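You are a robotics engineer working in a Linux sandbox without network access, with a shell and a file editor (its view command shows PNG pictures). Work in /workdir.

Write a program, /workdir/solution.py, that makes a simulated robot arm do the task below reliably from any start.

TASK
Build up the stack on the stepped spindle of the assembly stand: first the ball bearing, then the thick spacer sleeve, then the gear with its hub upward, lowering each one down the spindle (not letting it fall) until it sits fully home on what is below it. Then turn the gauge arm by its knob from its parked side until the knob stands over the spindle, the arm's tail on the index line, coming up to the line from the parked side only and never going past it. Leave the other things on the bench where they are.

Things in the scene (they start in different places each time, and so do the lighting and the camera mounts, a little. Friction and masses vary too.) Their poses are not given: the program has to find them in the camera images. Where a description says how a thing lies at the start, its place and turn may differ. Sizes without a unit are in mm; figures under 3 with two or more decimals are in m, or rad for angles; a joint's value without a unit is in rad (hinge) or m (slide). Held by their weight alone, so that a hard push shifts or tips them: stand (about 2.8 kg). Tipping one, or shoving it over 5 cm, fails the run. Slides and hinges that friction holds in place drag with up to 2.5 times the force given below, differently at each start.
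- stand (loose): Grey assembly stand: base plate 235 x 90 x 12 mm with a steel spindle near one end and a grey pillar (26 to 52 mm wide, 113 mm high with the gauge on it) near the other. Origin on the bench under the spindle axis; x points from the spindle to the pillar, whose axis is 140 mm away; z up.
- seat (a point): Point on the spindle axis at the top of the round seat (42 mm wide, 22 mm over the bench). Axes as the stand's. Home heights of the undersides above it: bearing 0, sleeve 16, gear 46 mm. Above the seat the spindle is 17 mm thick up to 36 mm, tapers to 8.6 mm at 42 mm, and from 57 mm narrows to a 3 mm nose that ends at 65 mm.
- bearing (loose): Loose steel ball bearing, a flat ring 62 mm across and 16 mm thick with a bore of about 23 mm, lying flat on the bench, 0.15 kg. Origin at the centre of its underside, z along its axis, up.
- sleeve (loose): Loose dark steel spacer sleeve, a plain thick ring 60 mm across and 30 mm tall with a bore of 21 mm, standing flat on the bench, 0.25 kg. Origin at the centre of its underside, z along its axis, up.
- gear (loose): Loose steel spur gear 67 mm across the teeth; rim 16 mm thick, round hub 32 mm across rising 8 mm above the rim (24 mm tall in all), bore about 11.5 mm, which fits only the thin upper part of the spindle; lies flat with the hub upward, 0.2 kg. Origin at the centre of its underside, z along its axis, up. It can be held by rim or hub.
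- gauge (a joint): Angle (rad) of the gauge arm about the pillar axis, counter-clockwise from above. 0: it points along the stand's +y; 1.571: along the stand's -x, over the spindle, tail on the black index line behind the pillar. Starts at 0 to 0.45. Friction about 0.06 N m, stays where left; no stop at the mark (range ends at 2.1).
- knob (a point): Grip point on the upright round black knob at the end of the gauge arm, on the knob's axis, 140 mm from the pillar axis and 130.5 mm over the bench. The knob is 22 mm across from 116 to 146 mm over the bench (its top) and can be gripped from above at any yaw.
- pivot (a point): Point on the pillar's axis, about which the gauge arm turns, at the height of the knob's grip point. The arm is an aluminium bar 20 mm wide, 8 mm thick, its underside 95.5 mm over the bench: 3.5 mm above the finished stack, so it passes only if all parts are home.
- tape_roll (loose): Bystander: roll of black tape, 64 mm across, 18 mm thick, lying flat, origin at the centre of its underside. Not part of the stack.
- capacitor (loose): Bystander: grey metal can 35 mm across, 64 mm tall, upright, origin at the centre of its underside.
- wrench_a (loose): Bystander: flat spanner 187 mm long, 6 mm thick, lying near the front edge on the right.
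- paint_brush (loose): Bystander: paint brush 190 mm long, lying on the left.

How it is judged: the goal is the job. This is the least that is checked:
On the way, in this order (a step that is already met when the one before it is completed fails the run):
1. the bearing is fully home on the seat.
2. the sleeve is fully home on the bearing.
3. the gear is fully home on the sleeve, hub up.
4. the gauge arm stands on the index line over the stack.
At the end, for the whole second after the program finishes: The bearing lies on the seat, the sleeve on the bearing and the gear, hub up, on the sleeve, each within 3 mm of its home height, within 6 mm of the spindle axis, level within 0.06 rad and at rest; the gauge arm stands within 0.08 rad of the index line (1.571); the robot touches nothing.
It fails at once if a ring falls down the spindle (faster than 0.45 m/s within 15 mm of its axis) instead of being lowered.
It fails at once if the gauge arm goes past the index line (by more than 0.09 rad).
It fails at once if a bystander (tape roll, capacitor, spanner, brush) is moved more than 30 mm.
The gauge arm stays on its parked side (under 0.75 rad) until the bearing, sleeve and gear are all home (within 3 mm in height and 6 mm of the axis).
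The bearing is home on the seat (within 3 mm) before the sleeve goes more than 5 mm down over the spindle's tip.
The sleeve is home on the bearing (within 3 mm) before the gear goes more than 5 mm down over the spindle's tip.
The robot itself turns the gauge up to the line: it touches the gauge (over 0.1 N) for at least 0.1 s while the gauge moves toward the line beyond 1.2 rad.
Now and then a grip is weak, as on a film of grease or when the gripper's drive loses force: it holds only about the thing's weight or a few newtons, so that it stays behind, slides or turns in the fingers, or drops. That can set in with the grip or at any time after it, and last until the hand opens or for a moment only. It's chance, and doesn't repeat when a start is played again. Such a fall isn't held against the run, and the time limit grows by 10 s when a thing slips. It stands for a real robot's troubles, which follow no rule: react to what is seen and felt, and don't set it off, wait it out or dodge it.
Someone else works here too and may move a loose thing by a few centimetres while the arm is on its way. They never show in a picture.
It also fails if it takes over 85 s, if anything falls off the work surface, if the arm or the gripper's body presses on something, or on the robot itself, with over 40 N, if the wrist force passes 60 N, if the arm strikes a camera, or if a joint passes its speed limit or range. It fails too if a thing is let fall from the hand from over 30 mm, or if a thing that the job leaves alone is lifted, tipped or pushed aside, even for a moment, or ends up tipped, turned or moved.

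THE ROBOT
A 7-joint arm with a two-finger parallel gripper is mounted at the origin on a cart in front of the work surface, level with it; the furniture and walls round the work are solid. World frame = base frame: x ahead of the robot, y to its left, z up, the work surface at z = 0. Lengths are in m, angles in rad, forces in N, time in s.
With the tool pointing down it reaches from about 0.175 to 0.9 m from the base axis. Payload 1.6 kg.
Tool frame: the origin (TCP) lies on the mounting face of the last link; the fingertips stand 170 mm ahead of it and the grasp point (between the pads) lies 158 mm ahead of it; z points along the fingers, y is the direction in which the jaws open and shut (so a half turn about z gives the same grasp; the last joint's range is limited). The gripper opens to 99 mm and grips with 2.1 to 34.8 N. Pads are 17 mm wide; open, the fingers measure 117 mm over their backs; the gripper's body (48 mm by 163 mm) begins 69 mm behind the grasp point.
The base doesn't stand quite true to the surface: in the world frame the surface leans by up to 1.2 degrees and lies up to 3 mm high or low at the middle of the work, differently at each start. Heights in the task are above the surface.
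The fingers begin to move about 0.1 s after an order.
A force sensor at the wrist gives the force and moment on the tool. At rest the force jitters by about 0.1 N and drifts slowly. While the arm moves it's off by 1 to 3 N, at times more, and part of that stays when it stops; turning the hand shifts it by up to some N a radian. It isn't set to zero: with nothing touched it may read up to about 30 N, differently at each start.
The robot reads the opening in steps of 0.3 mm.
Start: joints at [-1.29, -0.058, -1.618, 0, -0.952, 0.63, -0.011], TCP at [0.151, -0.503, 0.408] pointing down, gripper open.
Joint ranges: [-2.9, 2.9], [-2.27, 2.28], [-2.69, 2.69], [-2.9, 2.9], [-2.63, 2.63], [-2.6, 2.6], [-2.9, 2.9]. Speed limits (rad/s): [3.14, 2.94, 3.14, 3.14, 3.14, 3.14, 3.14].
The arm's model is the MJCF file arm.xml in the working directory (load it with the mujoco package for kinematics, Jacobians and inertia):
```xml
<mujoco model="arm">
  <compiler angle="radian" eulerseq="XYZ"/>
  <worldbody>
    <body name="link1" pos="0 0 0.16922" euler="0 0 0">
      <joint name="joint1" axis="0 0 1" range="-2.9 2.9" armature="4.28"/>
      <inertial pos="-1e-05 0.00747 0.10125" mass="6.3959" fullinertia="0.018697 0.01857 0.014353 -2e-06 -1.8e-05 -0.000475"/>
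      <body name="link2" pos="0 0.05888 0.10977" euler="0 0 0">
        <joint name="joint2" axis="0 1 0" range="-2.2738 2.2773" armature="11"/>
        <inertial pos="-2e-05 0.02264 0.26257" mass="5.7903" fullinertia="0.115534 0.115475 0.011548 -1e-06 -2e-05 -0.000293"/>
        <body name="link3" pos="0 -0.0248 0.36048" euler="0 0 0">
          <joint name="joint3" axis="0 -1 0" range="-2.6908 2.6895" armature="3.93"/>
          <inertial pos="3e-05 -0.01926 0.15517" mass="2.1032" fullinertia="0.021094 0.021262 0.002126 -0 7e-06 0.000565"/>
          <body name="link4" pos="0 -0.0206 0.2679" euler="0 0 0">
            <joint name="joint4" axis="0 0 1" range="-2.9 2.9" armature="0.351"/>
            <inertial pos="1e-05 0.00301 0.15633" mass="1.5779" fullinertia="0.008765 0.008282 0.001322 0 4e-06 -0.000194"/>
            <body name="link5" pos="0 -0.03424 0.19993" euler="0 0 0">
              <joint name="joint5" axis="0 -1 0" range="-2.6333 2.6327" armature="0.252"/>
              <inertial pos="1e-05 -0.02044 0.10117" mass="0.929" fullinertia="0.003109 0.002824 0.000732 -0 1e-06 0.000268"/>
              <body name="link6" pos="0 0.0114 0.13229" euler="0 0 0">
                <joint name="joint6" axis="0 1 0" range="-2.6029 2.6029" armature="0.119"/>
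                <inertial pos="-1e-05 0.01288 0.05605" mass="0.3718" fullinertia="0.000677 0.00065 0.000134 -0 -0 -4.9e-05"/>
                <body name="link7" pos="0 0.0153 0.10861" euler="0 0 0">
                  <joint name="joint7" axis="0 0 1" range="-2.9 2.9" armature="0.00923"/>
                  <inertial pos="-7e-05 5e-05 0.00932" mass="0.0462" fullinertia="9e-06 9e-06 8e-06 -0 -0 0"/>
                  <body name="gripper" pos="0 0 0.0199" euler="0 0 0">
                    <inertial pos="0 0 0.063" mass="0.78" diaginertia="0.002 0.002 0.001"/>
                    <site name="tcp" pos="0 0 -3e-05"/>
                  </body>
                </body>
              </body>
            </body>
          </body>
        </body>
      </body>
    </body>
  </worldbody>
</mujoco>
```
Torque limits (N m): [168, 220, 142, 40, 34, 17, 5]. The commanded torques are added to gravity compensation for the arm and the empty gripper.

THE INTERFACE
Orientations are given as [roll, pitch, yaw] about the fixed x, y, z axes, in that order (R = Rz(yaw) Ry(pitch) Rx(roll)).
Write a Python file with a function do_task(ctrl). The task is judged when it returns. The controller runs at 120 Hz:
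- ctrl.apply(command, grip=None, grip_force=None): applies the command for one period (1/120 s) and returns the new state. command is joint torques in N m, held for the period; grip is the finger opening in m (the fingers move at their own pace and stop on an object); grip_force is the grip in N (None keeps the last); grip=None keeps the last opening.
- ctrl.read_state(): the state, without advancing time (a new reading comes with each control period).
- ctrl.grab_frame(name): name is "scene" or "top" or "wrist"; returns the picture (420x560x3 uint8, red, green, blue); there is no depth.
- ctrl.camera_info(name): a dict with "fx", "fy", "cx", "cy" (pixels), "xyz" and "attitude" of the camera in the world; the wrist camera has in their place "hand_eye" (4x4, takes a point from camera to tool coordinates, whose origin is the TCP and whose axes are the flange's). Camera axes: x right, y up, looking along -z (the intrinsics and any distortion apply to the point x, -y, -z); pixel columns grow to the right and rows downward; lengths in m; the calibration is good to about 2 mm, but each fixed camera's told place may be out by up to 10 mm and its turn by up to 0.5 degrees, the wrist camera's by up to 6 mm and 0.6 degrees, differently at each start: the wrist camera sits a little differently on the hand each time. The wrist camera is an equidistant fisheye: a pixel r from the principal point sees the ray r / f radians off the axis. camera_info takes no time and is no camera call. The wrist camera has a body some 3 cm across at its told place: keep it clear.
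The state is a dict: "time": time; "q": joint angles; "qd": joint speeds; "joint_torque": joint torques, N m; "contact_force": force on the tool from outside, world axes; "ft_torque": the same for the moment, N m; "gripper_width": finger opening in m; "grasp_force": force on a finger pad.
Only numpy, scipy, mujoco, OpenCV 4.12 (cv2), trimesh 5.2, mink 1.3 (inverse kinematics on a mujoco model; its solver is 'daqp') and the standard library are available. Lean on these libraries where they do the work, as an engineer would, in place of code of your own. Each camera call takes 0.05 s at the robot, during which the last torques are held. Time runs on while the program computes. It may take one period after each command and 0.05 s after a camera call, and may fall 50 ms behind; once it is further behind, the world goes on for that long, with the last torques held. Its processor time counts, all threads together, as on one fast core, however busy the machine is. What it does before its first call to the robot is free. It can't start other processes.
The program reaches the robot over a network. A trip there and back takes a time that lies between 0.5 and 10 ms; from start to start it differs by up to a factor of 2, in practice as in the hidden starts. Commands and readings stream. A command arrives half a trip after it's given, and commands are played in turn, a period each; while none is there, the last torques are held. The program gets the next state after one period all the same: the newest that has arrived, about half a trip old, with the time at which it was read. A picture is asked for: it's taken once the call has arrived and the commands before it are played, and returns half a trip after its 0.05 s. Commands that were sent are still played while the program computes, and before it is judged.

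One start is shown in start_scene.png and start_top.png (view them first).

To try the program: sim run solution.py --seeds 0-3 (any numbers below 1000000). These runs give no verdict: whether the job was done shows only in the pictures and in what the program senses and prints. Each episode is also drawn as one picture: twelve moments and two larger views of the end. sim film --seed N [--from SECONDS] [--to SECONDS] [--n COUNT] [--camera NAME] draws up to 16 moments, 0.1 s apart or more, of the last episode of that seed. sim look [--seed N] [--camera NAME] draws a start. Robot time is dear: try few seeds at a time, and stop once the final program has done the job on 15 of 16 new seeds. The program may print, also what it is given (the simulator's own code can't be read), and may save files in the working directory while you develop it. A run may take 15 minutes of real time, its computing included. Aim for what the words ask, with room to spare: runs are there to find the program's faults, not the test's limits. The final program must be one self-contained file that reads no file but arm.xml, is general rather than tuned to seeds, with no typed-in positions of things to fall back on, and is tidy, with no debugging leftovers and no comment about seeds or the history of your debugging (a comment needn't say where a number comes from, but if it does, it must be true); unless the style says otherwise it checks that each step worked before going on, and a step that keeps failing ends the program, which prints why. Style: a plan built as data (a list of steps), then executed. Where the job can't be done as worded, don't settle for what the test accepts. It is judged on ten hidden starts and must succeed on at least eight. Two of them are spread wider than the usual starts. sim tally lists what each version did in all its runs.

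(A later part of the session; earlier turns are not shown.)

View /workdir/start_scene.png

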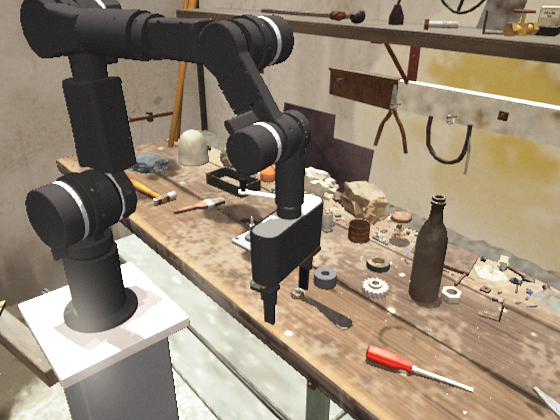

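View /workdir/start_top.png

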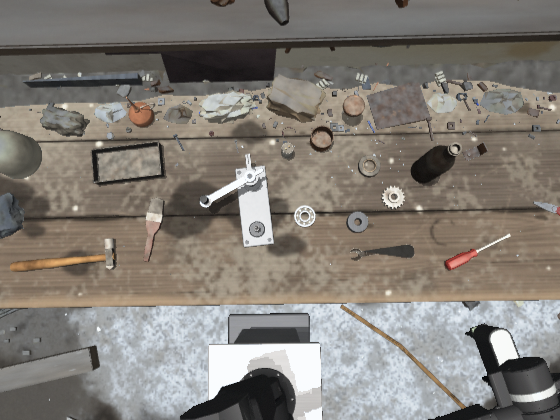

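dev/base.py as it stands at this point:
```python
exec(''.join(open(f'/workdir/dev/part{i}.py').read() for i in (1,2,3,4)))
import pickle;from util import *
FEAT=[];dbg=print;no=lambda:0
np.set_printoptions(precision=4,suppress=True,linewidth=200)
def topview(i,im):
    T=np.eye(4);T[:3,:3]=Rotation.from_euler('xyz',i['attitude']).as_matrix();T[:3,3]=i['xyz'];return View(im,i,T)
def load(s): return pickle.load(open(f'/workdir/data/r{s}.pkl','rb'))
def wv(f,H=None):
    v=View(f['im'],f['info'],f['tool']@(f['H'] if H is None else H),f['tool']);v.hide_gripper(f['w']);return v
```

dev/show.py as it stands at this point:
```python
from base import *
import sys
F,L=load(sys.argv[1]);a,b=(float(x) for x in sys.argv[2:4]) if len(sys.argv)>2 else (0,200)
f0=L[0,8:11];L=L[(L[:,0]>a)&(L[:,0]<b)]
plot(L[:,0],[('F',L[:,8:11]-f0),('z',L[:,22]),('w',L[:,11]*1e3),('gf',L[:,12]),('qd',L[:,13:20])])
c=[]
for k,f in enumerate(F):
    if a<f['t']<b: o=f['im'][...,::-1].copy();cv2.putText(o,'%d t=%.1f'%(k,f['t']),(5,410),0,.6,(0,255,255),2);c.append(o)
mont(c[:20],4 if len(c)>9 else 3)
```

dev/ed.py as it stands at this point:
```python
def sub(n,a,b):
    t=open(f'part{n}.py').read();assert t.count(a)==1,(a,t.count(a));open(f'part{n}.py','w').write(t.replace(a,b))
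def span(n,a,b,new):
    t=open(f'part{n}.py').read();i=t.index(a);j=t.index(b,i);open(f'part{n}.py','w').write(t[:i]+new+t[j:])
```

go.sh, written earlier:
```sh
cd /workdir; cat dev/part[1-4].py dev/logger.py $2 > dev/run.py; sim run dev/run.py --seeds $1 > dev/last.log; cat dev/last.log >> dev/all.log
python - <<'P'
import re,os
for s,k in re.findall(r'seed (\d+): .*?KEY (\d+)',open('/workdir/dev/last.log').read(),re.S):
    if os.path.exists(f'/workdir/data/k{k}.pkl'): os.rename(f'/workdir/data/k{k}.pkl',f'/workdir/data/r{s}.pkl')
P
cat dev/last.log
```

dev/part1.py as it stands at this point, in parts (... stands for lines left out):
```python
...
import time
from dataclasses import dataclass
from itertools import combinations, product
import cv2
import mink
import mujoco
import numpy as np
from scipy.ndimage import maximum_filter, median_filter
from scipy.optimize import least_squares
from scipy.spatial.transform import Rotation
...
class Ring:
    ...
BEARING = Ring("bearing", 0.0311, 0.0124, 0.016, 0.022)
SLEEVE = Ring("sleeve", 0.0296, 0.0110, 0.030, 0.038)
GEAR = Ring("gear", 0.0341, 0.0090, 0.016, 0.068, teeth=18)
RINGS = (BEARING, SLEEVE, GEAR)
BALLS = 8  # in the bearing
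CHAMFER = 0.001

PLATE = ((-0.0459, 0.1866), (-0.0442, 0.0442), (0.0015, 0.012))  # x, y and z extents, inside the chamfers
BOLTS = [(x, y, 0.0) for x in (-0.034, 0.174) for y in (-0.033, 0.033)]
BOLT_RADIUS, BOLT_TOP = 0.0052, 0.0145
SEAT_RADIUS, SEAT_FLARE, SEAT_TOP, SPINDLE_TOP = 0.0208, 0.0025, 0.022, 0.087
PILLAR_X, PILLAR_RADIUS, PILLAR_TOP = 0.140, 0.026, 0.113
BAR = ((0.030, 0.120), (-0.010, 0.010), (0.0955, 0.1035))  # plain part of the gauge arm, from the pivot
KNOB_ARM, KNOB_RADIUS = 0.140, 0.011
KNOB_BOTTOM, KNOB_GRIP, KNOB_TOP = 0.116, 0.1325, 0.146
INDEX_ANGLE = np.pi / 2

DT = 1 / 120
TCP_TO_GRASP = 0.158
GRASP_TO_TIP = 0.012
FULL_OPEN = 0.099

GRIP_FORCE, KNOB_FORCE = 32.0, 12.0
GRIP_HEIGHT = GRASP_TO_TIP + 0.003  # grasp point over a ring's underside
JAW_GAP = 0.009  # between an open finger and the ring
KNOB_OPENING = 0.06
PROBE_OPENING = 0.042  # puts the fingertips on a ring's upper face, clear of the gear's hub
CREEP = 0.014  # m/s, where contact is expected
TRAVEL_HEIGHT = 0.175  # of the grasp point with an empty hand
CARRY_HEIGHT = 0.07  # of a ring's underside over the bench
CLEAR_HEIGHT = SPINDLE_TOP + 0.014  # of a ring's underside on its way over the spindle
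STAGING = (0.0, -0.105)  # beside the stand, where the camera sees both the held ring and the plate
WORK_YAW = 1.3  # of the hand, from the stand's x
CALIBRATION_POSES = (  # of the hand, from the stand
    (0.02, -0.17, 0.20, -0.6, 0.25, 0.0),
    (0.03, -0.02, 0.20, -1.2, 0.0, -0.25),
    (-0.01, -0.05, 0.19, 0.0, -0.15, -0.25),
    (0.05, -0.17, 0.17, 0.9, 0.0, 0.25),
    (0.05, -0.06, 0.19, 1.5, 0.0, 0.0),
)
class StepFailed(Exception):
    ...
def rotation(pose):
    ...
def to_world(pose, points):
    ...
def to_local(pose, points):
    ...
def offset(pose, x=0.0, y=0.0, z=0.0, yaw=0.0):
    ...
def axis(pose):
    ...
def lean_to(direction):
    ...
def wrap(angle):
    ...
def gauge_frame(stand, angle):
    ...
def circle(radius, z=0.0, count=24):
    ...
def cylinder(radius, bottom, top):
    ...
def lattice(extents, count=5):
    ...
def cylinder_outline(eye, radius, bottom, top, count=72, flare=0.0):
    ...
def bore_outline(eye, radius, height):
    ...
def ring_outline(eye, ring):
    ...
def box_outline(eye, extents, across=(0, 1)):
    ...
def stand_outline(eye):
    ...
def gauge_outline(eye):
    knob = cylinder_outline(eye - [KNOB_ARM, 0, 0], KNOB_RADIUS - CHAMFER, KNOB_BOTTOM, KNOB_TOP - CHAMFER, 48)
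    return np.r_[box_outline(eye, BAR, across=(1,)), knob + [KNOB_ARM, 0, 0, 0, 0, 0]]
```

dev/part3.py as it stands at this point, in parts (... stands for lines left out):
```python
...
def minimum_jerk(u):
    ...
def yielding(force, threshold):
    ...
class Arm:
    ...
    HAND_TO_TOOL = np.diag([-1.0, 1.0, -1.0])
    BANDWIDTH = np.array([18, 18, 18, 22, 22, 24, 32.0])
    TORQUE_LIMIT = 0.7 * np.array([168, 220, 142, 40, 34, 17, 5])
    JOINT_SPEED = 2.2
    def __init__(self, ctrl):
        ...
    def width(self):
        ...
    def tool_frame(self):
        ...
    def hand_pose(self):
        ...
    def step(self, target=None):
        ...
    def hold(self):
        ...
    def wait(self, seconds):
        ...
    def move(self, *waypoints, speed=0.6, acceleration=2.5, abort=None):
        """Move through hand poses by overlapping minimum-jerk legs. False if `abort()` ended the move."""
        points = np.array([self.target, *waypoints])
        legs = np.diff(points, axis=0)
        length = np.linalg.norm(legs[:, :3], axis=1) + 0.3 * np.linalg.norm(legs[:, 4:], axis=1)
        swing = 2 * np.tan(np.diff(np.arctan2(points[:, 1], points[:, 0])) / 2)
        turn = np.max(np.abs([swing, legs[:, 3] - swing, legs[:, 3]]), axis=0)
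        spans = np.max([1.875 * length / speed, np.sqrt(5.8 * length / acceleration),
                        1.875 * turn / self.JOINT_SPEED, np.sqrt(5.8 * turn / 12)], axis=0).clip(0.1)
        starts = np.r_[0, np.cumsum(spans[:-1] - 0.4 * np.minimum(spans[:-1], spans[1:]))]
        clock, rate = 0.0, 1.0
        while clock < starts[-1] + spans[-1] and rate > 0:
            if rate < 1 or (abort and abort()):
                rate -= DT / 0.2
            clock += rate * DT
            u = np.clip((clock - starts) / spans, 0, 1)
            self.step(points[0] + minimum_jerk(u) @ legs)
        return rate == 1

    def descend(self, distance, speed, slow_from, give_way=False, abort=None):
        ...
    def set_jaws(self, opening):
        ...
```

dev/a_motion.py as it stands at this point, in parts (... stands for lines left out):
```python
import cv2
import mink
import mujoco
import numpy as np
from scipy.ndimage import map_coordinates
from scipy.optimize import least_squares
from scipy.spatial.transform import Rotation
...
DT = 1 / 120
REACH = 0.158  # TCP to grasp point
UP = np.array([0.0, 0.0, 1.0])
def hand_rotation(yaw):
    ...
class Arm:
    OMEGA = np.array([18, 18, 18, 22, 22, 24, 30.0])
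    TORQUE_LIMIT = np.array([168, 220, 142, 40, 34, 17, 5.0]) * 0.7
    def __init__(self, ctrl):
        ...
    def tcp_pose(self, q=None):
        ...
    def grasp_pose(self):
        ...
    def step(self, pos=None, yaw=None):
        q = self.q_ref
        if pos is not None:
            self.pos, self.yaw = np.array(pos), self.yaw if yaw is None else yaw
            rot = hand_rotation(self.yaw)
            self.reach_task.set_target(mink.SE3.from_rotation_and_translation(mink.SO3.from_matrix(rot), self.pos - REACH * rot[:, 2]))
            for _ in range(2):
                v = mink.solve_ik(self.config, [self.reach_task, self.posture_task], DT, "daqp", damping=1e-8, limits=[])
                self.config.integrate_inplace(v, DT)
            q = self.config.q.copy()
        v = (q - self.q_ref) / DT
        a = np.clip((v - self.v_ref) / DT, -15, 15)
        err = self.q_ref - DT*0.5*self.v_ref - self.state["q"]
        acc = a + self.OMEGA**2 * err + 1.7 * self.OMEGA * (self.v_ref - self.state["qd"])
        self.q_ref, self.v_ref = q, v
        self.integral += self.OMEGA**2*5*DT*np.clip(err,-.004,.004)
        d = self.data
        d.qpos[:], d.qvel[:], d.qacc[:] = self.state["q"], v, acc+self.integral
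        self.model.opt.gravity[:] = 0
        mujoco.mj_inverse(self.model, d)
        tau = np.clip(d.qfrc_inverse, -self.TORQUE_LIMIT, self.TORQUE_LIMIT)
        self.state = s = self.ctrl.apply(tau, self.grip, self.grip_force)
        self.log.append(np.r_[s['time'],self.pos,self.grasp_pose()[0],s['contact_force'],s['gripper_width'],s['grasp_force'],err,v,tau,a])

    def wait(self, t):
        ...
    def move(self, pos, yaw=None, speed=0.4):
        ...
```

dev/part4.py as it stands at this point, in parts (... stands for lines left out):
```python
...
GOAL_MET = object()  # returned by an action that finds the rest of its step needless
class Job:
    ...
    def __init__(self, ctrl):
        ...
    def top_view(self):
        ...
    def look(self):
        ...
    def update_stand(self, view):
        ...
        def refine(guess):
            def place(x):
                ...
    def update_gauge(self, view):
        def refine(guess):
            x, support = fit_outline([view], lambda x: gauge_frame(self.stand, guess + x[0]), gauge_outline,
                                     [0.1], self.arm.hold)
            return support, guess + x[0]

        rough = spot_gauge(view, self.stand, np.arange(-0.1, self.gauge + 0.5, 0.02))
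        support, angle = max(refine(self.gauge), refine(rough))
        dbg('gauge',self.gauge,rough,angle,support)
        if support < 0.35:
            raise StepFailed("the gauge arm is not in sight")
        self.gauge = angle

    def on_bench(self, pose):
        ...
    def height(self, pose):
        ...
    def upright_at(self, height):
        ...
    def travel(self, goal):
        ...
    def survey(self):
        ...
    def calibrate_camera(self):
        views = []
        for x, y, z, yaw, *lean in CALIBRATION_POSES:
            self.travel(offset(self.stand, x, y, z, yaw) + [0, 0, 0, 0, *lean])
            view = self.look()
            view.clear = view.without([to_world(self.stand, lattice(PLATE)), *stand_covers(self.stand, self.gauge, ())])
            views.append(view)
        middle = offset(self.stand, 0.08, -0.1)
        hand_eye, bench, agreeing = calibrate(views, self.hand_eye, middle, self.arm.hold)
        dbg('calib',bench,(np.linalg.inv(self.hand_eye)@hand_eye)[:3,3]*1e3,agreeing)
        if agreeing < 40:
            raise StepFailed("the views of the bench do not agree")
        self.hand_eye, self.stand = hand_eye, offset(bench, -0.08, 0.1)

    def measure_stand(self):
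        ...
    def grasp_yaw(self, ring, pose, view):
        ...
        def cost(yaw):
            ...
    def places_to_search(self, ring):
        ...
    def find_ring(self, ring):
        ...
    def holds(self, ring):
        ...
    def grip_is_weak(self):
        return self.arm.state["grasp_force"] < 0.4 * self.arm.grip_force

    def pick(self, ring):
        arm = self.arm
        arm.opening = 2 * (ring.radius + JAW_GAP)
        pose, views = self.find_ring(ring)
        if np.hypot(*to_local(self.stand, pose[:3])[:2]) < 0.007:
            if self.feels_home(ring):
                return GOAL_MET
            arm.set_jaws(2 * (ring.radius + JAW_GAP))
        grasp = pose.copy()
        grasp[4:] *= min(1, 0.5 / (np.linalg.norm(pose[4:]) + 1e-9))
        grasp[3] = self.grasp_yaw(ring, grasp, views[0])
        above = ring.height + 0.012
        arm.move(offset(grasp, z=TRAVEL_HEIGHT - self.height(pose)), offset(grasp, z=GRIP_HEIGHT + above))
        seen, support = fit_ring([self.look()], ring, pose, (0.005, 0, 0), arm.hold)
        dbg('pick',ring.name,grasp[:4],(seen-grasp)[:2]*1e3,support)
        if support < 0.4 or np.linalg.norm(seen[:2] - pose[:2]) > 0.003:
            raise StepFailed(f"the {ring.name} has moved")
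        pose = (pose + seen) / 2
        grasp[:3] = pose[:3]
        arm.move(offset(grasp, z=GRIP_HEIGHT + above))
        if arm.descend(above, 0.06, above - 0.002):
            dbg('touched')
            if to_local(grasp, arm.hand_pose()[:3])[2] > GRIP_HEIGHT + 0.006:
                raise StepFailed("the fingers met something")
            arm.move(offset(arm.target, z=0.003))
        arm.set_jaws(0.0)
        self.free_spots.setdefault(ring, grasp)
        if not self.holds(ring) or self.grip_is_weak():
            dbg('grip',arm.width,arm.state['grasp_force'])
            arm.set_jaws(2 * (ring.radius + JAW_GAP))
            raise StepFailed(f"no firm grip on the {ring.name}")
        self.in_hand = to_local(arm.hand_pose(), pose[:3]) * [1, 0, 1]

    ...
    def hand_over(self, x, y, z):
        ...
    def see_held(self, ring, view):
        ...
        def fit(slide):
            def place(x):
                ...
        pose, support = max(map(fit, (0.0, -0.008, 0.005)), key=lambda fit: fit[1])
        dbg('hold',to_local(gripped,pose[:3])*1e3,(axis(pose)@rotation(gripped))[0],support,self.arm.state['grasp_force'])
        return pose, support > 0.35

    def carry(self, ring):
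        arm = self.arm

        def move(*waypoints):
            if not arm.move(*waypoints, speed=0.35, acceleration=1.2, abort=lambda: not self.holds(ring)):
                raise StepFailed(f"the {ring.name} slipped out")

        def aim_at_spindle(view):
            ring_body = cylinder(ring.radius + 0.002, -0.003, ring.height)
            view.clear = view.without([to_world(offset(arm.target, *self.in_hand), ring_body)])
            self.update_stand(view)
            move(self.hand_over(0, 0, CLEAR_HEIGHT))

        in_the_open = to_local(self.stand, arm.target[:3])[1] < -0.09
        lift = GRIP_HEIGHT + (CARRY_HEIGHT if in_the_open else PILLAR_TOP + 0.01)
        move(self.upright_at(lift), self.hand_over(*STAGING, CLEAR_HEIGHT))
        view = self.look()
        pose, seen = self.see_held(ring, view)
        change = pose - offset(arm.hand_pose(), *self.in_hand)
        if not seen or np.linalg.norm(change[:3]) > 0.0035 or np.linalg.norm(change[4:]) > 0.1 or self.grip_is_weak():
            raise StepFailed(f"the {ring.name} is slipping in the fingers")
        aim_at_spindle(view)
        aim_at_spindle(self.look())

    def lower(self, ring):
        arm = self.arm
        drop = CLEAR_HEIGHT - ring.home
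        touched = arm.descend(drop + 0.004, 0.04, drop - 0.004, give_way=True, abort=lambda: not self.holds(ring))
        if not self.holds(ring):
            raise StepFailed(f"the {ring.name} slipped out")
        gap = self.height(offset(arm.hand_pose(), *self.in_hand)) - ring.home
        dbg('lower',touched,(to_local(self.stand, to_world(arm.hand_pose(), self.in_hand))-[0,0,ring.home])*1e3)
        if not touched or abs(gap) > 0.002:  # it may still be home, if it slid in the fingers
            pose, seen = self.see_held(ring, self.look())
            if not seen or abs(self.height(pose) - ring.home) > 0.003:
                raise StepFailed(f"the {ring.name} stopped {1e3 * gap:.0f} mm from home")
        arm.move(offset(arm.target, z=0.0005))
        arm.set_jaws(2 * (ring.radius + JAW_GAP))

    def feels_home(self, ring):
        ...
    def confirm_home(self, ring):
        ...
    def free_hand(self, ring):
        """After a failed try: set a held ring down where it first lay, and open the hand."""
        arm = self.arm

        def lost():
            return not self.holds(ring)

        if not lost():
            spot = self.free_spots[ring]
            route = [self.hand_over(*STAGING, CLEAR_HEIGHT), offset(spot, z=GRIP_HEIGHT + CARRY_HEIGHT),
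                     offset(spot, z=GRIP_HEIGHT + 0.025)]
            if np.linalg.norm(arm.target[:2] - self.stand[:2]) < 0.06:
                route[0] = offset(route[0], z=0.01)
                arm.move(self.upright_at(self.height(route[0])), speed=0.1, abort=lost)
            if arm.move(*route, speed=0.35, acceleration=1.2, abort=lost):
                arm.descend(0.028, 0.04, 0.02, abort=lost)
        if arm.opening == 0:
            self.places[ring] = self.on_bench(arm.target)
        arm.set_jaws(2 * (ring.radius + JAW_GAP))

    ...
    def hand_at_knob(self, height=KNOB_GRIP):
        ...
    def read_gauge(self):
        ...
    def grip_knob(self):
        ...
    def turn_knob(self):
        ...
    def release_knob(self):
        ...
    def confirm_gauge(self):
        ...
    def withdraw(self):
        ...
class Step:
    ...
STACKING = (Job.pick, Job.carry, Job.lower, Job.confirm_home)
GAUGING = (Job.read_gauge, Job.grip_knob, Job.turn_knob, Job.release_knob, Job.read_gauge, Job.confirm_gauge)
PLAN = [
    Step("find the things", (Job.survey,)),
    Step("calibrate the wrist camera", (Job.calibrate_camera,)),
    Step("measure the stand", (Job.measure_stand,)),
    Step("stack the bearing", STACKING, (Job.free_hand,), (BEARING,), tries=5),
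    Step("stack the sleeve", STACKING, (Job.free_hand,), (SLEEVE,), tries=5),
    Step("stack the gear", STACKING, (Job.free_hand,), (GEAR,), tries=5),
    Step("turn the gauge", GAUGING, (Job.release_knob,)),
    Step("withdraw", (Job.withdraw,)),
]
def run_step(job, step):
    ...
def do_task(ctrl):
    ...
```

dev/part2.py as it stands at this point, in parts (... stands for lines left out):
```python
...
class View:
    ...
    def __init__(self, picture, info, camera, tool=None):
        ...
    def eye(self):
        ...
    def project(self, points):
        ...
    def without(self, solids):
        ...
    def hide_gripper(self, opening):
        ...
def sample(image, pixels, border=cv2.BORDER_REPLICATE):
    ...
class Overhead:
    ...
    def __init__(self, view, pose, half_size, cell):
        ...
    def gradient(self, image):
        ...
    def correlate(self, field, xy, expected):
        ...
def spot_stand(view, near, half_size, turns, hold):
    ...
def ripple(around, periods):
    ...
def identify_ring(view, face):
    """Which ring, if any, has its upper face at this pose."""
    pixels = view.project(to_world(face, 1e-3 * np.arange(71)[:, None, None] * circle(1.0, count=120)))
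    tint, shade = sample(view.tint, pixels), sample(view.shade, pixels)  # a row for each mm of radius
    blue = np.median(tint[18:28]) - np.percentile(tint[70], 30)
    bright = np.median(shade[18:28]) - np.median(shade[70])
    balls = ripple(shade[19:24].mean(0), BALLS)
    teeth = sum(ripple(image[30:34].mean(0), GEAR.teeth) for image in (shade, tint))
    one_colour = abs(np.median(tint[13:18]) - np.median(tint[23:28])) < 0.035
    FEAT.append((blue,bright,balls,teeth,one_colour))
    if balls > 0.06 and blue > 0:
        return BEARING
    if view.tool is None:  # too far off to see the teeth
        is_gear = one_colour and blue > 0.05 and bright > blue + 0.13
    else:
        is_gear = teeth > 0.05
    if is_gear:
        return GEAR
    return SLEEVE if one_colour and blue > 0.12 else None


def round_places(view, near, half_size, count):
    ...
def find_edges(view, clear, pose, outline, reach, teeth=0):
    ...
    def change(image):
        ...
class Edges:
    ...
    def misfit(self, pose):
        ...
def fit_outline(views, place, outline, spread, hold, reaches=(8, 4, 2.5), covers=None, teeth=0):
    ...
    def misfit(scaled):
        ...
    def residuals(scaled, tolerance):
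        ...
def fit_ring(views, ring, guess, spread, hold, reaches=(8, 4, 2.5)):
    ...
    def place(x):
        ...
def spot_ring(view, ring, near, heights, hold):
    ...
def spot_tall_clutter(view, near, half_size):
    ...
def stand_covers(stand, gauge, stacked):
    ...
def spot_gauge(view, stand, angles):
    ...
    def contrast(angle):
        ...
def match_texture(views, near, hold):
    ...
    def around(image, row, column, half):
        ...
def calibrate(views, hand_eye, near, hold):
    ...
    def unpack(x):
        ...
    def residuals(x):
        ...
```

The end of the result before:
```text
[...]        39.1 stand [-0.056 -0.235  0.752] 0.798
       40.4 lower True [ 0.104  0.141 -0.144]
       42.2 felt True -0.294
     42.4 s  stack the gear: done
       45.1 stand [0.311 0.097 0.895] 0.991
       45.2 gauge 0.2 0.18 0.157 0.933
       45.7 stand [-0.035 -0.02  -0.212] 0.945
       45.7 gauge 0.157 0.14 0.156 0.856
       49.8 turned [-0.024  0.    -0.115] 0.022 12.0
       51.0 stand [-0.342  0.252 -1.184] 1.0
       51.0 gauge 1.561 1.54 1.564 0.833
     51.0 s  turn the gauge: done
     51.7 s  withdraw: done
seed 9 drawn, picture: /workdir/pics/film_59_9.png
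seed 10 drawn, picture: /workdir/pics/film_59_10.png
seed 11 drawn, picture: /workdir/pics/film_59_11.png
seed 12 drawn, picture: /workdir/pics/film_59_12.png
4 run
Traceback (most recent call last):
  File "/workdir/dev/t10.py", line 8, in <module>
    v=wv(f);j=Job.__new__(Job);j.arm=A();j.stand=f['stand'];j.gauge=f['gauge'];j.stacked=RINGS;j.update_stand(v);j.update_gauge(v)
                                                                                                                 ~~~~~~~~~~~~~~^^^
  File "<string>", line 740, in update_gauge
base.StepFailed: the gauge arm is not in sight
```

```bash
cd /workdir/dev; cat > t11.py <<'E'
from base import *
for s in (9,10,11,12):
    F,L=load(s);q=abs(L[:,13:20]);print(s,q.max(0).round(2),L[q.argmax(0),0].round(1),abs(L[:,1:8]).max(0).round(2))
F,L=load(11);m=(L[:,0]>10.8)&(L[:,0]<14);print(L[m][::14][:,[0,12,22]].round(3).tolist())
for s in (0,2,3,9,10,11,12):
    F,L=load(s)
    for f in F[-2:]:
        v=wv(f);p=gauge_frame(f['stand'],f['gauge']);e=find_edges(v,v.clear,p,gauge_outline(to_local(p,v.eye))[-48:],4)
        def g(x):
            P=e.points-[.14,0,0];hi=P[:,2]>.13;P[:,:2]*=1+np.where(hi,x[2],x[3])[:,None]/.01;P+=[.14+x[0],x[1],0]
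            return ((v.project(to_world(p,P))-e.pixels)*e.normals).sum(1)
        o=least_squares(g,np.zeros(4),loss='cauchy',x_scale=.001);print(s,(o.x*1e3).round(1),np.median(abs(o.fun)).round(2))
E
python t11.py; python show.py 9 37.5 40.2
```

View /workdir/g.png

```text
9 [1.24 1.41 1.42 0.79 1.05 0.72 2.56] [ 3.   5.3  5.3  3.   9.3 19.7  3. ] [1.29 0.45 2.13 0.24 1.07 0.88 2.13]
10 [1.07 1.31 1.47 0.63 1.07 0.34 2.3 ] [17.7  5.2  5.2  3.  29.5 38.4  5.2] [1.29 0.43 2.23 0.23 1.06 1.   1.81]
11 [1.79 0.95 0.85 0.98 1.   0.2  2.99] [ 3.   5.4 20.6  3.1 19.8 21.3  3.1] [1.29 0.68 2.27 0.27 1.11 0.7  2.25]
12 [1.77 0.94 0.84 1.04 1.   0.24 2.99] [ 3.1 31.5 31.6  3.2 19.3 31.9  3.1] [1.29 0.64 2.3  0.28 1.12 0.71 2.2 ]
[[10.808, 0.0, 0.013], [10.925, 32.027, 0.013], [11.042, 32.0, 0.013], [11.158, 23.381, 0.019], [11.275, 22.422, 0.039], [11.392, 22.416, 0.065], [11.508, 22.415, 0.081], [11.625, 22.415, 0.084], [11.742, 22.415, 0.085], [11.858, 22.415, 0.086], [11.975, 22.415, 0.088], [12.092, 22.415, 0.09], [12.208, 22.415, 0.092], [12.325, 22.415, 0.095], [12.442, 22.415, 0.098], [12.558, 22.415, 0.101], [12.675, 22.416, 0.104], [12.792, 22.415, 0.106], [12.908, 22.415, 0.108], [13.025, 22.415, 0.11], [13.142, 22.415, 0.11], [13.258, 22.416, 0.111], [13.375, 22.415, 0.111], [13.492, 22.415, 0.111], [13.667, 22.415, 0.111], [13.783, 22.415, 0.111], [13.9, 22.415, 0.111]]
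0 [-0.9  0.3  0.6 -0. ] 0.41
0 [-0.6 -0.1  0.2  0.1] 0.07
2 [-0.1  0.  -0.   0.3] 0.47
2 [-0.4 -0.   0.2 -0.1] 0.18
3 [-1.1  0.2  0.3  0.2] 0.21
3 [-0.7 -0.   0.3  0.1] 0.09
9 [-0.7  0.2  0.5  0.4] 0.23
9 [-0.7 -0.1  0.5  0. ] 0.12
10 [-0.8  0.1  0.5  0.1] 0.24
10 [-0.2  0.1  0.3  0.1] 0.15
11 [-1.2  0.1  0.7 -0.3] 0.29
11 [ 0.2  0.4  0.2 -0.1] 0.14
12 [-0.6 -0.   0.4  0. ] 0.23
12 [-0.2  0.2  0.3 -0.1] 0.12
```

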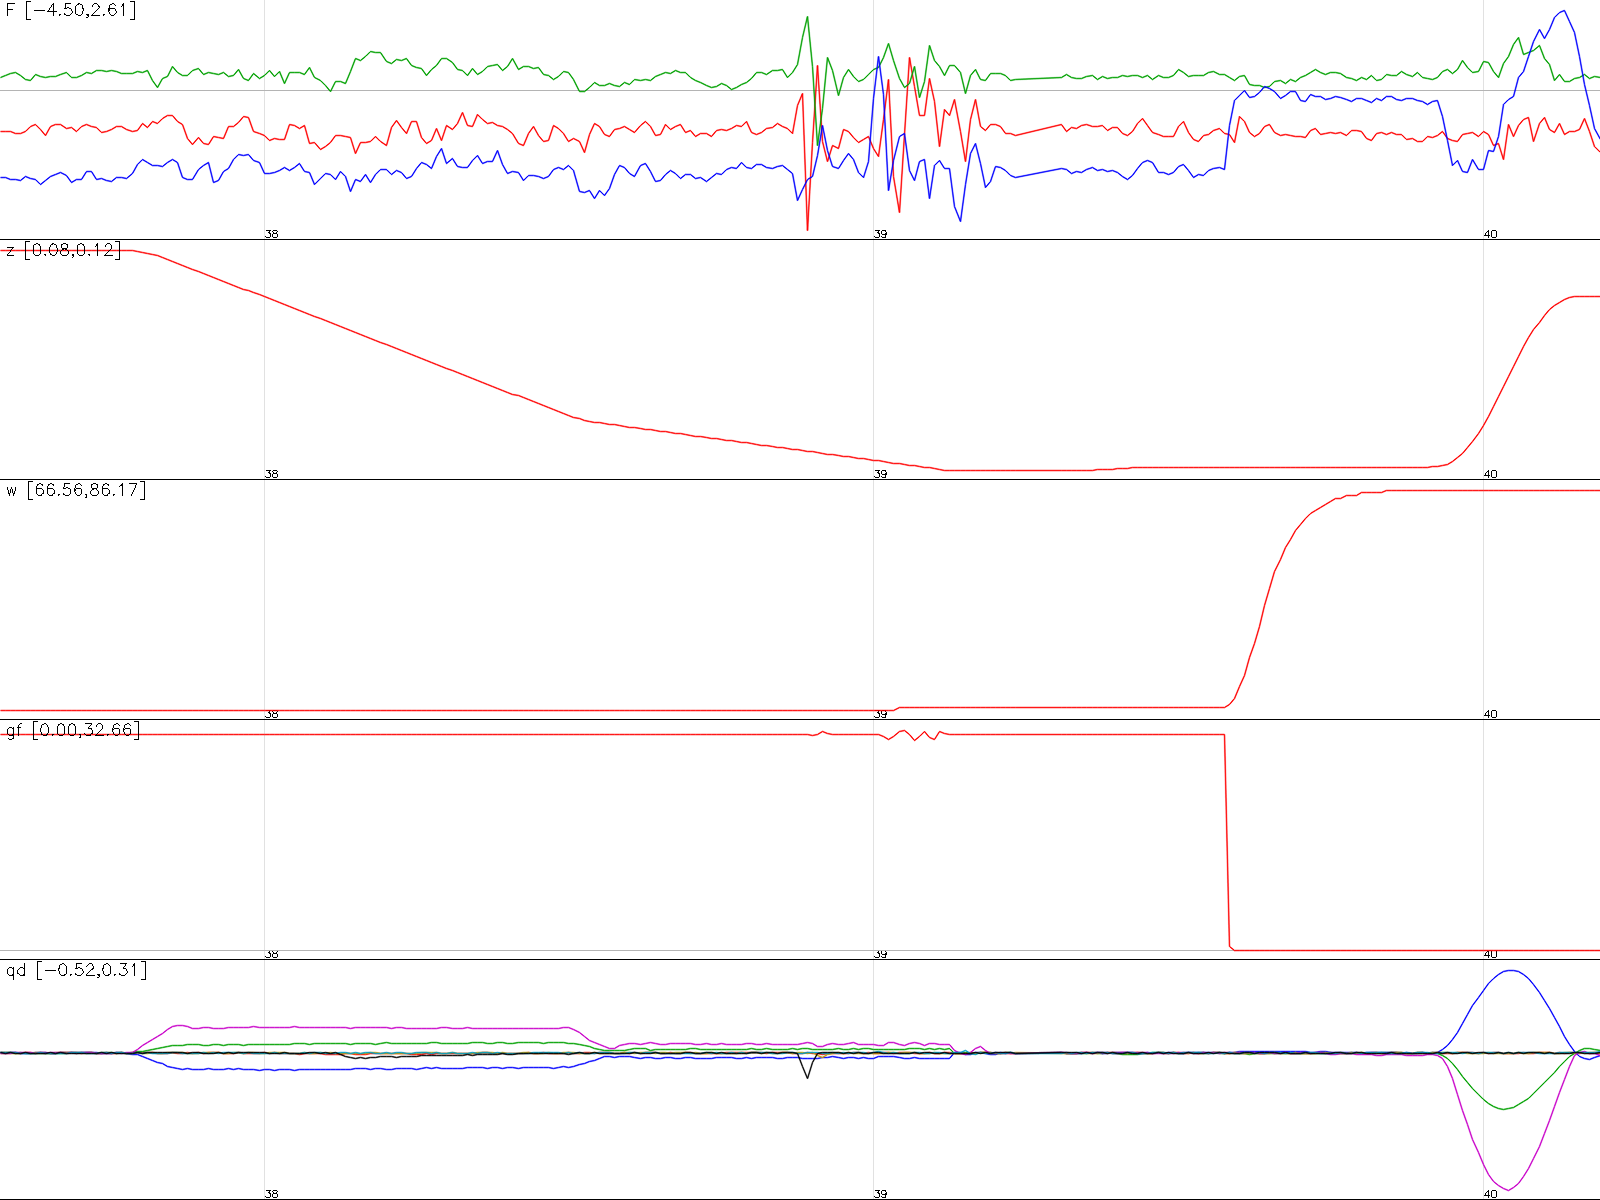

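```bash
cd /workdir/dev; python - <<'E'
from ed import *
sub(1,"KNOB_RADIUS - CHAMFER, KNOB_BOTTOM, KNOB_TOP - CHAMFER, 48","KNOB_RADIUS, KNOB_BOTTOM, KNOB_TOP - 2 * CHAMFER, 48")
sub(1,"0.140, 0.011\n","0.140, 0.0103\n")
span(3,"        swing = 2 *","        spans =",'''        turn = np.abs(legs[:, 3]) + np.linalg.norm(legs[:, 4:], axis=1)
''')
span(3,"        clock, rate = 0.0, 1.0","            u = np.clip",'''        clock, rate, pace = 0.0, 1.0, 1.0
        while clock < starts[-1] + spans[-1] and rate > 0:
            if rate < 1 or (abort and abort()):
                rate -= DT / 0.2
            pace = min(1.0, pace * self.JOINT_SPEED / (np.abs(self.v_ref).max() + 1e-9))
            clock += rate * pace * DT
''')
span(4,"            x, support = fit_outline([view], lambda x: gauge_frame","            return support, guess",'''            x, support = fit_outline([view], lambda x: offset(gauge_frame(self.stand, guess + x[0]), x[1]),
                                     gauge_outline, [0.1, 0.001], self.arm.hold)
''')
sub(4,"support < 0.35:\n            raise StepFailed(\"the gauge","support < 0.3:\n            raise StepFailed(\"the gauge")
sub(4,"< 0.4 * self.arm.grip_force","< 0.8 * self.arm.grip_force")
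span(4,"        if not touched or abs(gap) > 0.002:","        arm.move(offset(arm.target, z=0.0005))",'''        if not touched or abs(gap) > 0.002:  # it may still be home, if it slid in the fingers
            pose, seen = self.see_held(ring, self.look())
            if seen:
                gap = self.height(pose) - ring.home
            if gap > 0.004:
                raise StepFailed(f"the {ring.name} stopped {1e3 * gap:.0f} mm from home")
''')
span(4,"        def move(*waypoints):","        def aim_at",'''        origin = arm.target[:2].copy()

        def failing():
            barely_left = np.linalg.norm(arm.target[:2] - origin) < 0.01
            return not self.holds(ring) or (barely_left and self.grip_is_weak())

        def move(*waypoints):
            if not arm.move(*waypoints, **GENTLY, abort=failing):
                raise StepFailed(f"the grip on the {ring.name} " + ("is weak" if self.holds(ring) else "was lost"))

''')
sub(4,"        arm = self.arm\n\n        origin","        arm = self.arm\n        origin")
sub(4," > 0.1 or self.grip_is_weak():"," > 0.1:")
span(4,"            spot = self.free_spots[ring]","        if arm.opening == 0",'''            spot = self.free_spots[ring]
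            route = [offset(spot, z=GRIP_HEIGHT + ring.height)]
            if np.linalg.norm(arm.target[:2] - spot[:2]) > 0.015:
                route.insert(0, offset(spot, z=GRIP_HEIGHT + CARRY_HEIGHT))
            if to_local(self.stand, arm.target[:3])[1] > -0.08:
                route.insert(0, self.hand_over(*STAGING, PILLAR_TOP + 0.01))
                arm.move(self.upright_at(self.height(route[0])), speed=0.1, abort=lost)
            if not lost() and arm.move(*route, **GENTLY, abort=lost):
                arm.descend(ring.height + 0.002, 0.04, ring.height - 0.003, abort=lost)
''')
sub(1,"TRAVEL_HEIGHT = 0.175",'GENTLY = {"speed": 0.4, "acceleration": 1.2}  # limits while a ring is carried\nTRAVEL_HEIGHT = 0.175')
E
cat > inj.py <<'E'

# dev only: open the fingers briefly once, at a chosen point of the carry, to test the recovery
_ap=Rec.apply
def _apply(s,tau,grip,force):
    j=s.job;k="%06d"%(s.c.camera_info('top')['xyz'][0]*1e7%1e6)
    if not hasattr(s.c,'_x') and 'todo' not in s.__dict__: s.todo=dict(INJ[k]);s.until=-1
    n=len(j.stacked)
    if n in s.todo and j.holds(RINGS[n]):
        l=to_local(j.stand,j.arm.target[:3]);y,z=s.todo[n]
        if l[1]>y and .06<l[2]<z: del s.todo[n];s.until=s.t+.25;s.w=j.arm.width+.001;dbg('INJECT',l)
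    return _ap(s,tau,s.w if s.t<s.until else grip,force)
Rec.apply=_apply
INJ={'651032':{0:(-.085,1),2:(-.001,.112)},'825887':{2:(-.075,1)},'441957':{1:(-.08,1)},'358034':{0:(-.135,1),1:(-.001,.10)}}
E
bash go.sh 0-3 dev/inj.py | grep -v ' stand \['
```

```text
seed 0: ran (63.83 s, 0.12 s of it while the program computed)
  peaks (forces smoothed over 0.04 s; joint_speed as a share of its limit): {'wrist_N': 3.1, 'joint_speed': 0.71}
  printed:
    KEY 651032
       0.2 [ 0.446  0.055 -0.24 ] {'bearing': array([ 0.486, -0.203]), 'sleeve': array([ 0.558, -0.141]), 'gear': array([ 0.502, -0.377])}
      0.2 s  find the things: done
       7.1 calib [ 0.499 -0.061  0.002 -0.24   0.011  0.001] [-3.506  2.461 -0.776] 354
      7.1 s  calibrate the wrist camera: done
      7.4 s  measure the stand: done
       9.2 pick bearing [ 0.481 -0.206  0.001  1.096] [0.175 0.447] 0.979
       11.8 hold [ 0.528 -0.     0.426] -0.002 1.0 31.999
       12.1 INJECT [ 0.    -0.084  0.116]
     12.6 s  stack the bearing: try 1 failed, the grip on the bearing was lost
     24.6 s  stack the bearing: try 2 failed, the bearing is not in sight
     37.1 s  stack the bearing: try 3 failed, the bearing is not in sight
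     49.6 s  stack the bearing: try 4 failed, the bearing is not in sight
     62.3 s  stack the bearing: try 5 failed, the bearing is not in sight
    Stopped: could not stack the bearing, for the reasons above.
seed 1: ran (50.67 s, 0.12 s of it while the program computed)
  peaks (forces smoothed over 0.04 s; joint_speed as a share of its limit): {'wrist_N': 6.05, 'joint_speed': 0.71}
  printed:
    KEY 825887
       0.2 [0.468 0.134 0.24 ] {'bearing': array([ 0.472, -0.036]), 'sleeve': array([ 0.538, -0.258]), 'gear': array([ 0.578, -0.1  ])}
      0.2 s  find the things: done
       7.5 calib [ 0.57   0.056 -0.001  0.24  -0.001  0.017] [ 3.332  1.456 -0.115] 431
      7.5 s  calibrate the wrist camera: done
      7.8 s  measure the stand: done
       9.5 pick bearing [ 0.479 -0.049  0.001  1.498] [-0.067  0.465] 0.957
       11.8 hold [0.277 0.    0.276] 0.02 0.902 31.99
       15.2 lower True [-0.021 -0.031 -0.083]
       17.1 felt True -0.202
     17.3 s  stack the bearing: done
       19.8 pick sleeve [ 0.545 -0.27   0.     1.54 ] [ 0.036 -0.127] 0.827
       23.1 hold [-0.083  0.     0.128] 0.009 0.75 32.0
       26.1 lower True [ 0.106  0.031 -0.152]
       28.0 felt True -0.163
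     28.2 s  stack the sleeve: done
       30.3 pick gear [ 0.584 -0.112 -0.001  1.51 ] [-0.008 -0.102] 0.778
       33.0 hold [0.231 0.    0.159] 0.021 1.031 32.0
       33.3 INJECT [-0.    -0.074  0.116]
     33.7 s  stack the gear: try 1 failed, the grip on the gear was lost
       36.8 refound [0.001 0.002 0.069] [ 0.058 -0.03 ] 0.556
       39.7 felt True -0.148
     39.9 s  stack the gear: done
       42.8 gauge 0.08 0.12 0.137 0.978
       43.3 gauge 0.137 0.12 0.137 0.878
       47.4 turned [ 0.196  0.    -0.226] 0.022 12.0
       48.6 gauge 1.561 1.54 1.559 0.789
     48.6 s  turn the gauge: done
     49.4 s  withdraw: done
seed 2: ran (49.69 s, 0.19 s of it while the program computed)
  peaks (forces smoothed over 0.04 s; joint_speed as a share of its limit): {'wrist_N': 5.96, 'joint_speed': 0.71}; upsets: ['bearing was moved 19 mm at 7.9 s']
  printed:
    KEY 441957
       0.3 [ 0.466  0.016 -0.18 ] {'sleeve': array([ 0.452, -0.252]), 'bearing': array([ 0.648, -0.202]), 'gear': array([ 0.608, -0.318])}
      0.3 s  find the things: done
       7.2 calib [ 0.527 -0.097 -0.002 -0.18   0.014 -0.004] [-1.298  3.383  1.808] 534
      7.2 s  calibrate the wrist camera: done
      7.5 s  measure the stand: done
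       9.3 pick bearing [ 0.658 -0.214 -0.003  1.086] [-0.049  0.261] 0.927
       12.2 hold [-0.018 -0.    -0.238] 0.009 0.94 32.0
       15.6 lower True [ 0.02  -0.012  0.134]
       17.4 felt True -0.004
     17.6 s  stack the bearing: done
       19.8 pick sleeve [ 0.444 -0.254 -0.004  1.081] [-0.201  0.016] 1.0
       22.6 hold [-0.364  0.    -0.467] 0.001 0.988 31.999
       22.9 INJECT [ 0.    -0.078  0.116]
     23.4 s  stack the sleeve: try 1 failed, the grip on the sleeve was lost
       26.3 refound [0.    0.    0.038] [-0.032  0.032] 0.75
       29.2 felt True 0.003
     29.4 s  stack the sleeve: done
       31.9 pick gear [ 0.6   -0.322 -0.004  1.107] [0.429 1.152] 0.944
       35.0 hold [ 0.247 -0.    -0.349] 0.023 1.031 31.987
       37.2 lower True [ 0.107 -0.183  0.062]
       39.0 felt True -0.013
     39.2 s  stack the gear: done
       42.0 gauge 0.2 0.24 0.269 0.944
       42.5 gauge 0.269 0.24 0.27 0.889
       46.4 turned [ 0.181  0.    -0.129] 0.022 12.0
       47.6 gauge 1.561 1.58 1.558 0.689
     47.6 s  turn the gauge: done
     48.4 s  withdraw: done
seed 3: ran (58.52 s, 0.12 s of it while the program computed)
  peaks (forces smoothed over 0.04 s; joint_speed as a share of its limit): {'wrist_N': 5.97, 'joint_speed': 0.71}; upsets: ['bearing was moved 25 mm at 1.4 s']
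  printed:
    KEY 358034
       0.3 [0.498 0.003 0.06 ] {'sleeve': array([ 0.486, -0.279]), 'bearing': array([ 0.614, -0.247]), 'gear': array([ 0.488, -0.131])}
      0.3 s  find the things: done
       7.2 calib [ 0.584 -0.092 -0.002  0.06   0.005 -0.021] [-1.399 -0.729 -2.61 ] 235
      7.2 s  calibrate the wrist camera: done
      7.6 s  measure the stand: done
       9.4 pick bearing [ 0.603 -0.218 -0.002  1.354] [-0.086  0.27 ] 0.957
       11.5 INJECT [ 0.021 -0.133  0.109]
       12.1 hold [ 0.808  0.    -2.235] -0.019 0.224 0.0
     12.1 s  stack the bearing: try 1 failed, the bearing is slipping in the fingers
       15.1 refound [-0.015 -0.078  0.009] [-0.299  0.019] 0.893
       17.3 pick bearing [ 0.487 -0.067  0.005  1.463] [-0.178  0.125] 0.815
       20.0 hold [ 0.516 -0.     0.305] -0.02 0.819 31.989
       23.3 lower True [-0.033 -0.146  0.449]
       25.2 felt True -0.209
     25.3 s  stack the bearing: done
       27.6 pick sleeve [ 0.486 -0.271 -0.005  1.392] [0.077 0.037] 0.932
       30.5 hold [-0.556  0.    -0.924] -0.003 0.917 31.999
       32.1 INJECT [-0.  -0.   0.1]
     32.5 s  stack the sleeve: try 1 failed, the sleeve slipped out
       35.5 refound [-0.    -0.002  0.037] [-0.019  0.009] 0.831
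       38.4 felt True -0.198
     38.6 s  stack the sleeve: done
       40.5 pick gear [ 0.489 -0.123 -0.004  1.354] [-0.02   0.905] 0.778
       42.8 hold [ 0.182 -0.    -0.044] 0.018 0.883 32.0
       45.3 lower False [ 0.177 -0.15  -3.765]
       45.5 hold [-0.015  0.     5.19 ] 0.039 0.453 31.863
       47.4 felt True -0.194
     47.5 s  stack the gear: done
       50.5 gauge 0.02 0.06 0.042 0.922
       51.0 gauge 0.042 0.06 0.042 0.856
       55.3 turned [-0.204  0.    -0.161] 0.022 12.001
       56.5 gauge 1.561 1.56 1.561 0.7
     56.5 s  turn the gauge: done
     57.2 s  withdraw: done
seed 0 drawn, picture: /workdir/pics/film_63_0.png
seed 1 drawn, picture: /workdir/pics/film_63_1.png
seed 2 drawn, picture: /workdir/pics/film_63_2.png
seed 3 drawn, picture: /workdir/pics/film_63_3.png
4 run
```

```bash
cd /workdir/dev; python show.py 0 12 20; cp ../data/r0.pkl ../data/r900.pkl; cp ../data/r3.pkl ../data/r903.pkl;cp ../data/r1.pkl ../data/r901.pkl;cp ../data/r2.pkl ../data/r902.pkl; cd ..; sim film --seed 0 --from 11.9 --to 13.4 --n 12 --camera wrist
```

View /workdir/m.png

```text
picture: /workdir/pics/part_0_0.png
```

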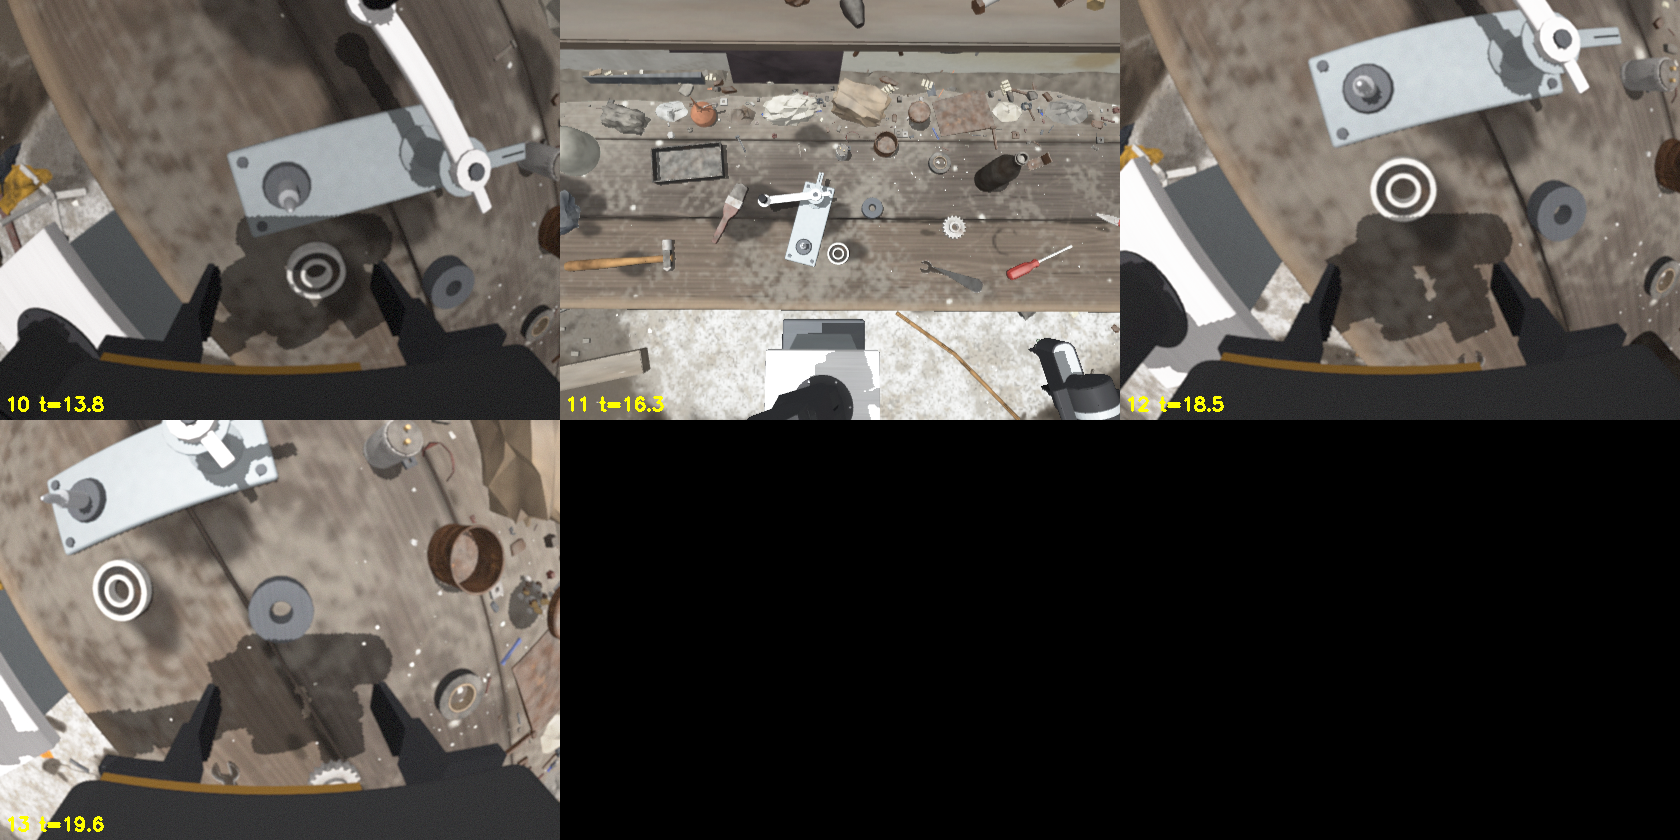

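```bash
cd /workdir/dev; python - <<'E'
from ed import *
sub(2,"    teeth = sum(ripple","    groove = np.median(np.minimum(shade[26:31].max(0), shade[12:17].max(0)) - shade[19:24].mean(0))\n    teeth = sum(ripple")
sub(2,"    if balls > 0.06 and blue > 0:","    if (balls > 0.06 and blue > 0) or groove > 0.4:  # its underside shows a dark groove and no balls")
sub(2,"teeth,one_colour))","teeth,one_colour,groove))")
sub(4,'''        view = self.look()
        pose, seen = self.see_held(ring, view)
        change''','''        view = self.look()
        if not self.holds(ring):
            raise StepFailed(f"the grip on the {ring.name} was lost")
        pose, seen = self.see_held(ring, view)
        change''')
sub(4,'f"the {ring.name} slipped out"','f"the grip on the {ring.name} was lost"')
E
cat > t12.py <<'E'
import base
from base import *
base.dbg=lambda *a:0
rng=np.random.default_rng(0)
class A: hold=staticmethod(no)
F,L=load(900)
for k in (10,12):
    f=F[k];l=to_local(f['stand'],f['places']['bearing'][:3]);p=spot_ring(wv(f),BEARING,offset(f['stand'],*l[:2]),(0,.02,.022),no);print(p,np.round(FEAT[-1],2))
bad=n=0;acc=m=0;fe={r.name:[] for r in RINGS};wrong=0
for s in (1,2,3,9,10,11,12):
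    F,L=load(s)
    for k,f in enumerate(F[7:-1],7):
        if f['name']!='wrist': continue
        l=to_local(f['stand'],f['hand'][:3]);r=RINGS[min(f['n'],2)];held=abs(f['w']-2*r.radius)<.004 and f['n']<3
        if held or f['n']==3:
          for _ in range(3):
            v=wv(f);j=Job.__new__(Job);j.arm=A();a=rng.uniform(0,7);d=rng.uniform(.005,.045);j.stand=offset(f['stand'],d*np.cos(a),d*np.sin(a),0,rng.normal()*.1);j.gauge=f['gauge'];j.stacked=RINGS[:f['n']]
            if held: v.clear=v.without([to_world(offset(f['hand'],*f['in_hand']),cylinder(r.radius+.002,-.003,r.height))])
            n+=1
            try: j.update_stand(v);e=np.linalg.norm((j.stand-f['stand'])[:2])
            except StepFailed: e=9
            if e>.0012: bad+=1;print('stand',s,k,l.round(2),f['n'],round(d,3),round(e,4))
        elif l[2]<.07:
          for _ in range(8):
            a=rng.uniform(0,7);d=rng.uniform(.01,.04);p=offset(f['places'][r.name],d*np.cos(a),d*np.sin(a));q,su=fit_ring([wv(f)],r,p,(.005,0,0),no);m+=1
            if su>=.4 and np.linalg.norm((q-p)[:2])<.003: acc+=1;print('near accepted',s,r.name,round(d,3),su,identify_ring(wv(f),offset(q,z=r.height)))
          print('near id',s,r.name,identify_ring(wv(f),offset(f['places'][r.name],z=r.height)) is r,np.round(FEAT[-1],2))
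print(bad,n,acc,m)
E
python t12.py
```

```text
[ 0.4211 -0.0422  0.0032 -0.2421  0.0107 -0.0184] [0.1  0.12 0.01 0.01 1.   0.85]
[ 0.4202 -0.0437  0.0001 -0.2421 -0.0044 -0.0005] [ 0.09 -0.29  0.01  0.    1.    1.05]
near id 1 bearing True [0.11 0.56 0.19 0.01 1.   0.16]
near id 1 sleeve True [ 0.29 -0.18  0.    0.01  1.    0.  ]
stand 1 14 [-0.    0.    0.12] 1 0.021 0.0165
near accepted 1 gear 0.039 0.40449438202247195 None
near id 1 gear True [0.11 0.16 0.01 0.19 1.   0.01]
stand 1 17 [-0.   -0.1   0.12] 2 0.034 0.018
near id 2 bearing True [0.1  0.38 0.23 0.01 1.   0.36]
near id 2 sleeve True [0.33 0.36 0.01 0.01 1.   0.  ]
near id 2 gear True [0.14 0.67 0.01 0.35 1.   0.05]
stand 2 18 [ 0.   -0.11  0.12] 2 0.013 0.0062
near id 3 bearing True [0.1  0.42 0.3  0.01 1.   0.34]
near id 3 bearing True [0.11 0.33 0.24 0.02 1.   0.24]
near id 3 sleeve True [ 0.25 -0.05  0.01  0.02  1.    0.01]
near id 3 gear True [ 0.13  0.34  0.01  0.29  1.   -0.  ]
stand 3 27 [0.13 0.14 0.17] 3 0.038 9
near id 9 bearing True [0.19 0.21 0.2  0.01 1.   0.36]
near id 9 sleeve True [ 0.22 -0.41  0.    0.03  1.   -0.  ]
stand 9 13 [ 0.   -0.11  0.12] 1 0.019 0.006
near id 9 gear True [ 0.19  0.18  0.01  0.37  1.   -0.02]
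near id 10 bearing True [0.1  0.48 0.23 0.01 1.   0.28]
near id 10 sleeve True [0.29 0.02 0.01 0.02 1.   0.  ]
stand 10 14 [-0.    0.    0.12] 1 0.012 0.0172
near id 10 gear True [0.15 0.32 0.03 0.21 1.   0.01]
stand 10 19 [0.11 0.14 0.21] 3 0.028 0.0078
stand 10 20 [0.11 0.14 0.17] 3 0.02 0.0076
near id 11 bearing True [0.19 0.47 0.23 0.01 1.   0.34]
stand 11 11 [0.   0.   0.03] 0 0.044 9
near id 11 sleeve True [ 0.23  0.17  0.    0.01  1.   -0.  ]
near id 11 gear True [0.22 0.6  0.02 0.42 1.   0.06]
stand 11 18 [-0.   -0.1   0.12] 2 0.026 0.0065
near id 12 bearing True [0.17 0.   0.25 0.01 1.   0.45]
near id 12 sleeve True [ 0.24 -0.25  0.    0.01  1.    0.  ]
near id 12 gear True [0.2  0.19 0.01 0.37 1.   0.04]
stand 12 17 [-0.   -0.11  0.12] 2 0.027 0.0375
11 171 1 176
```

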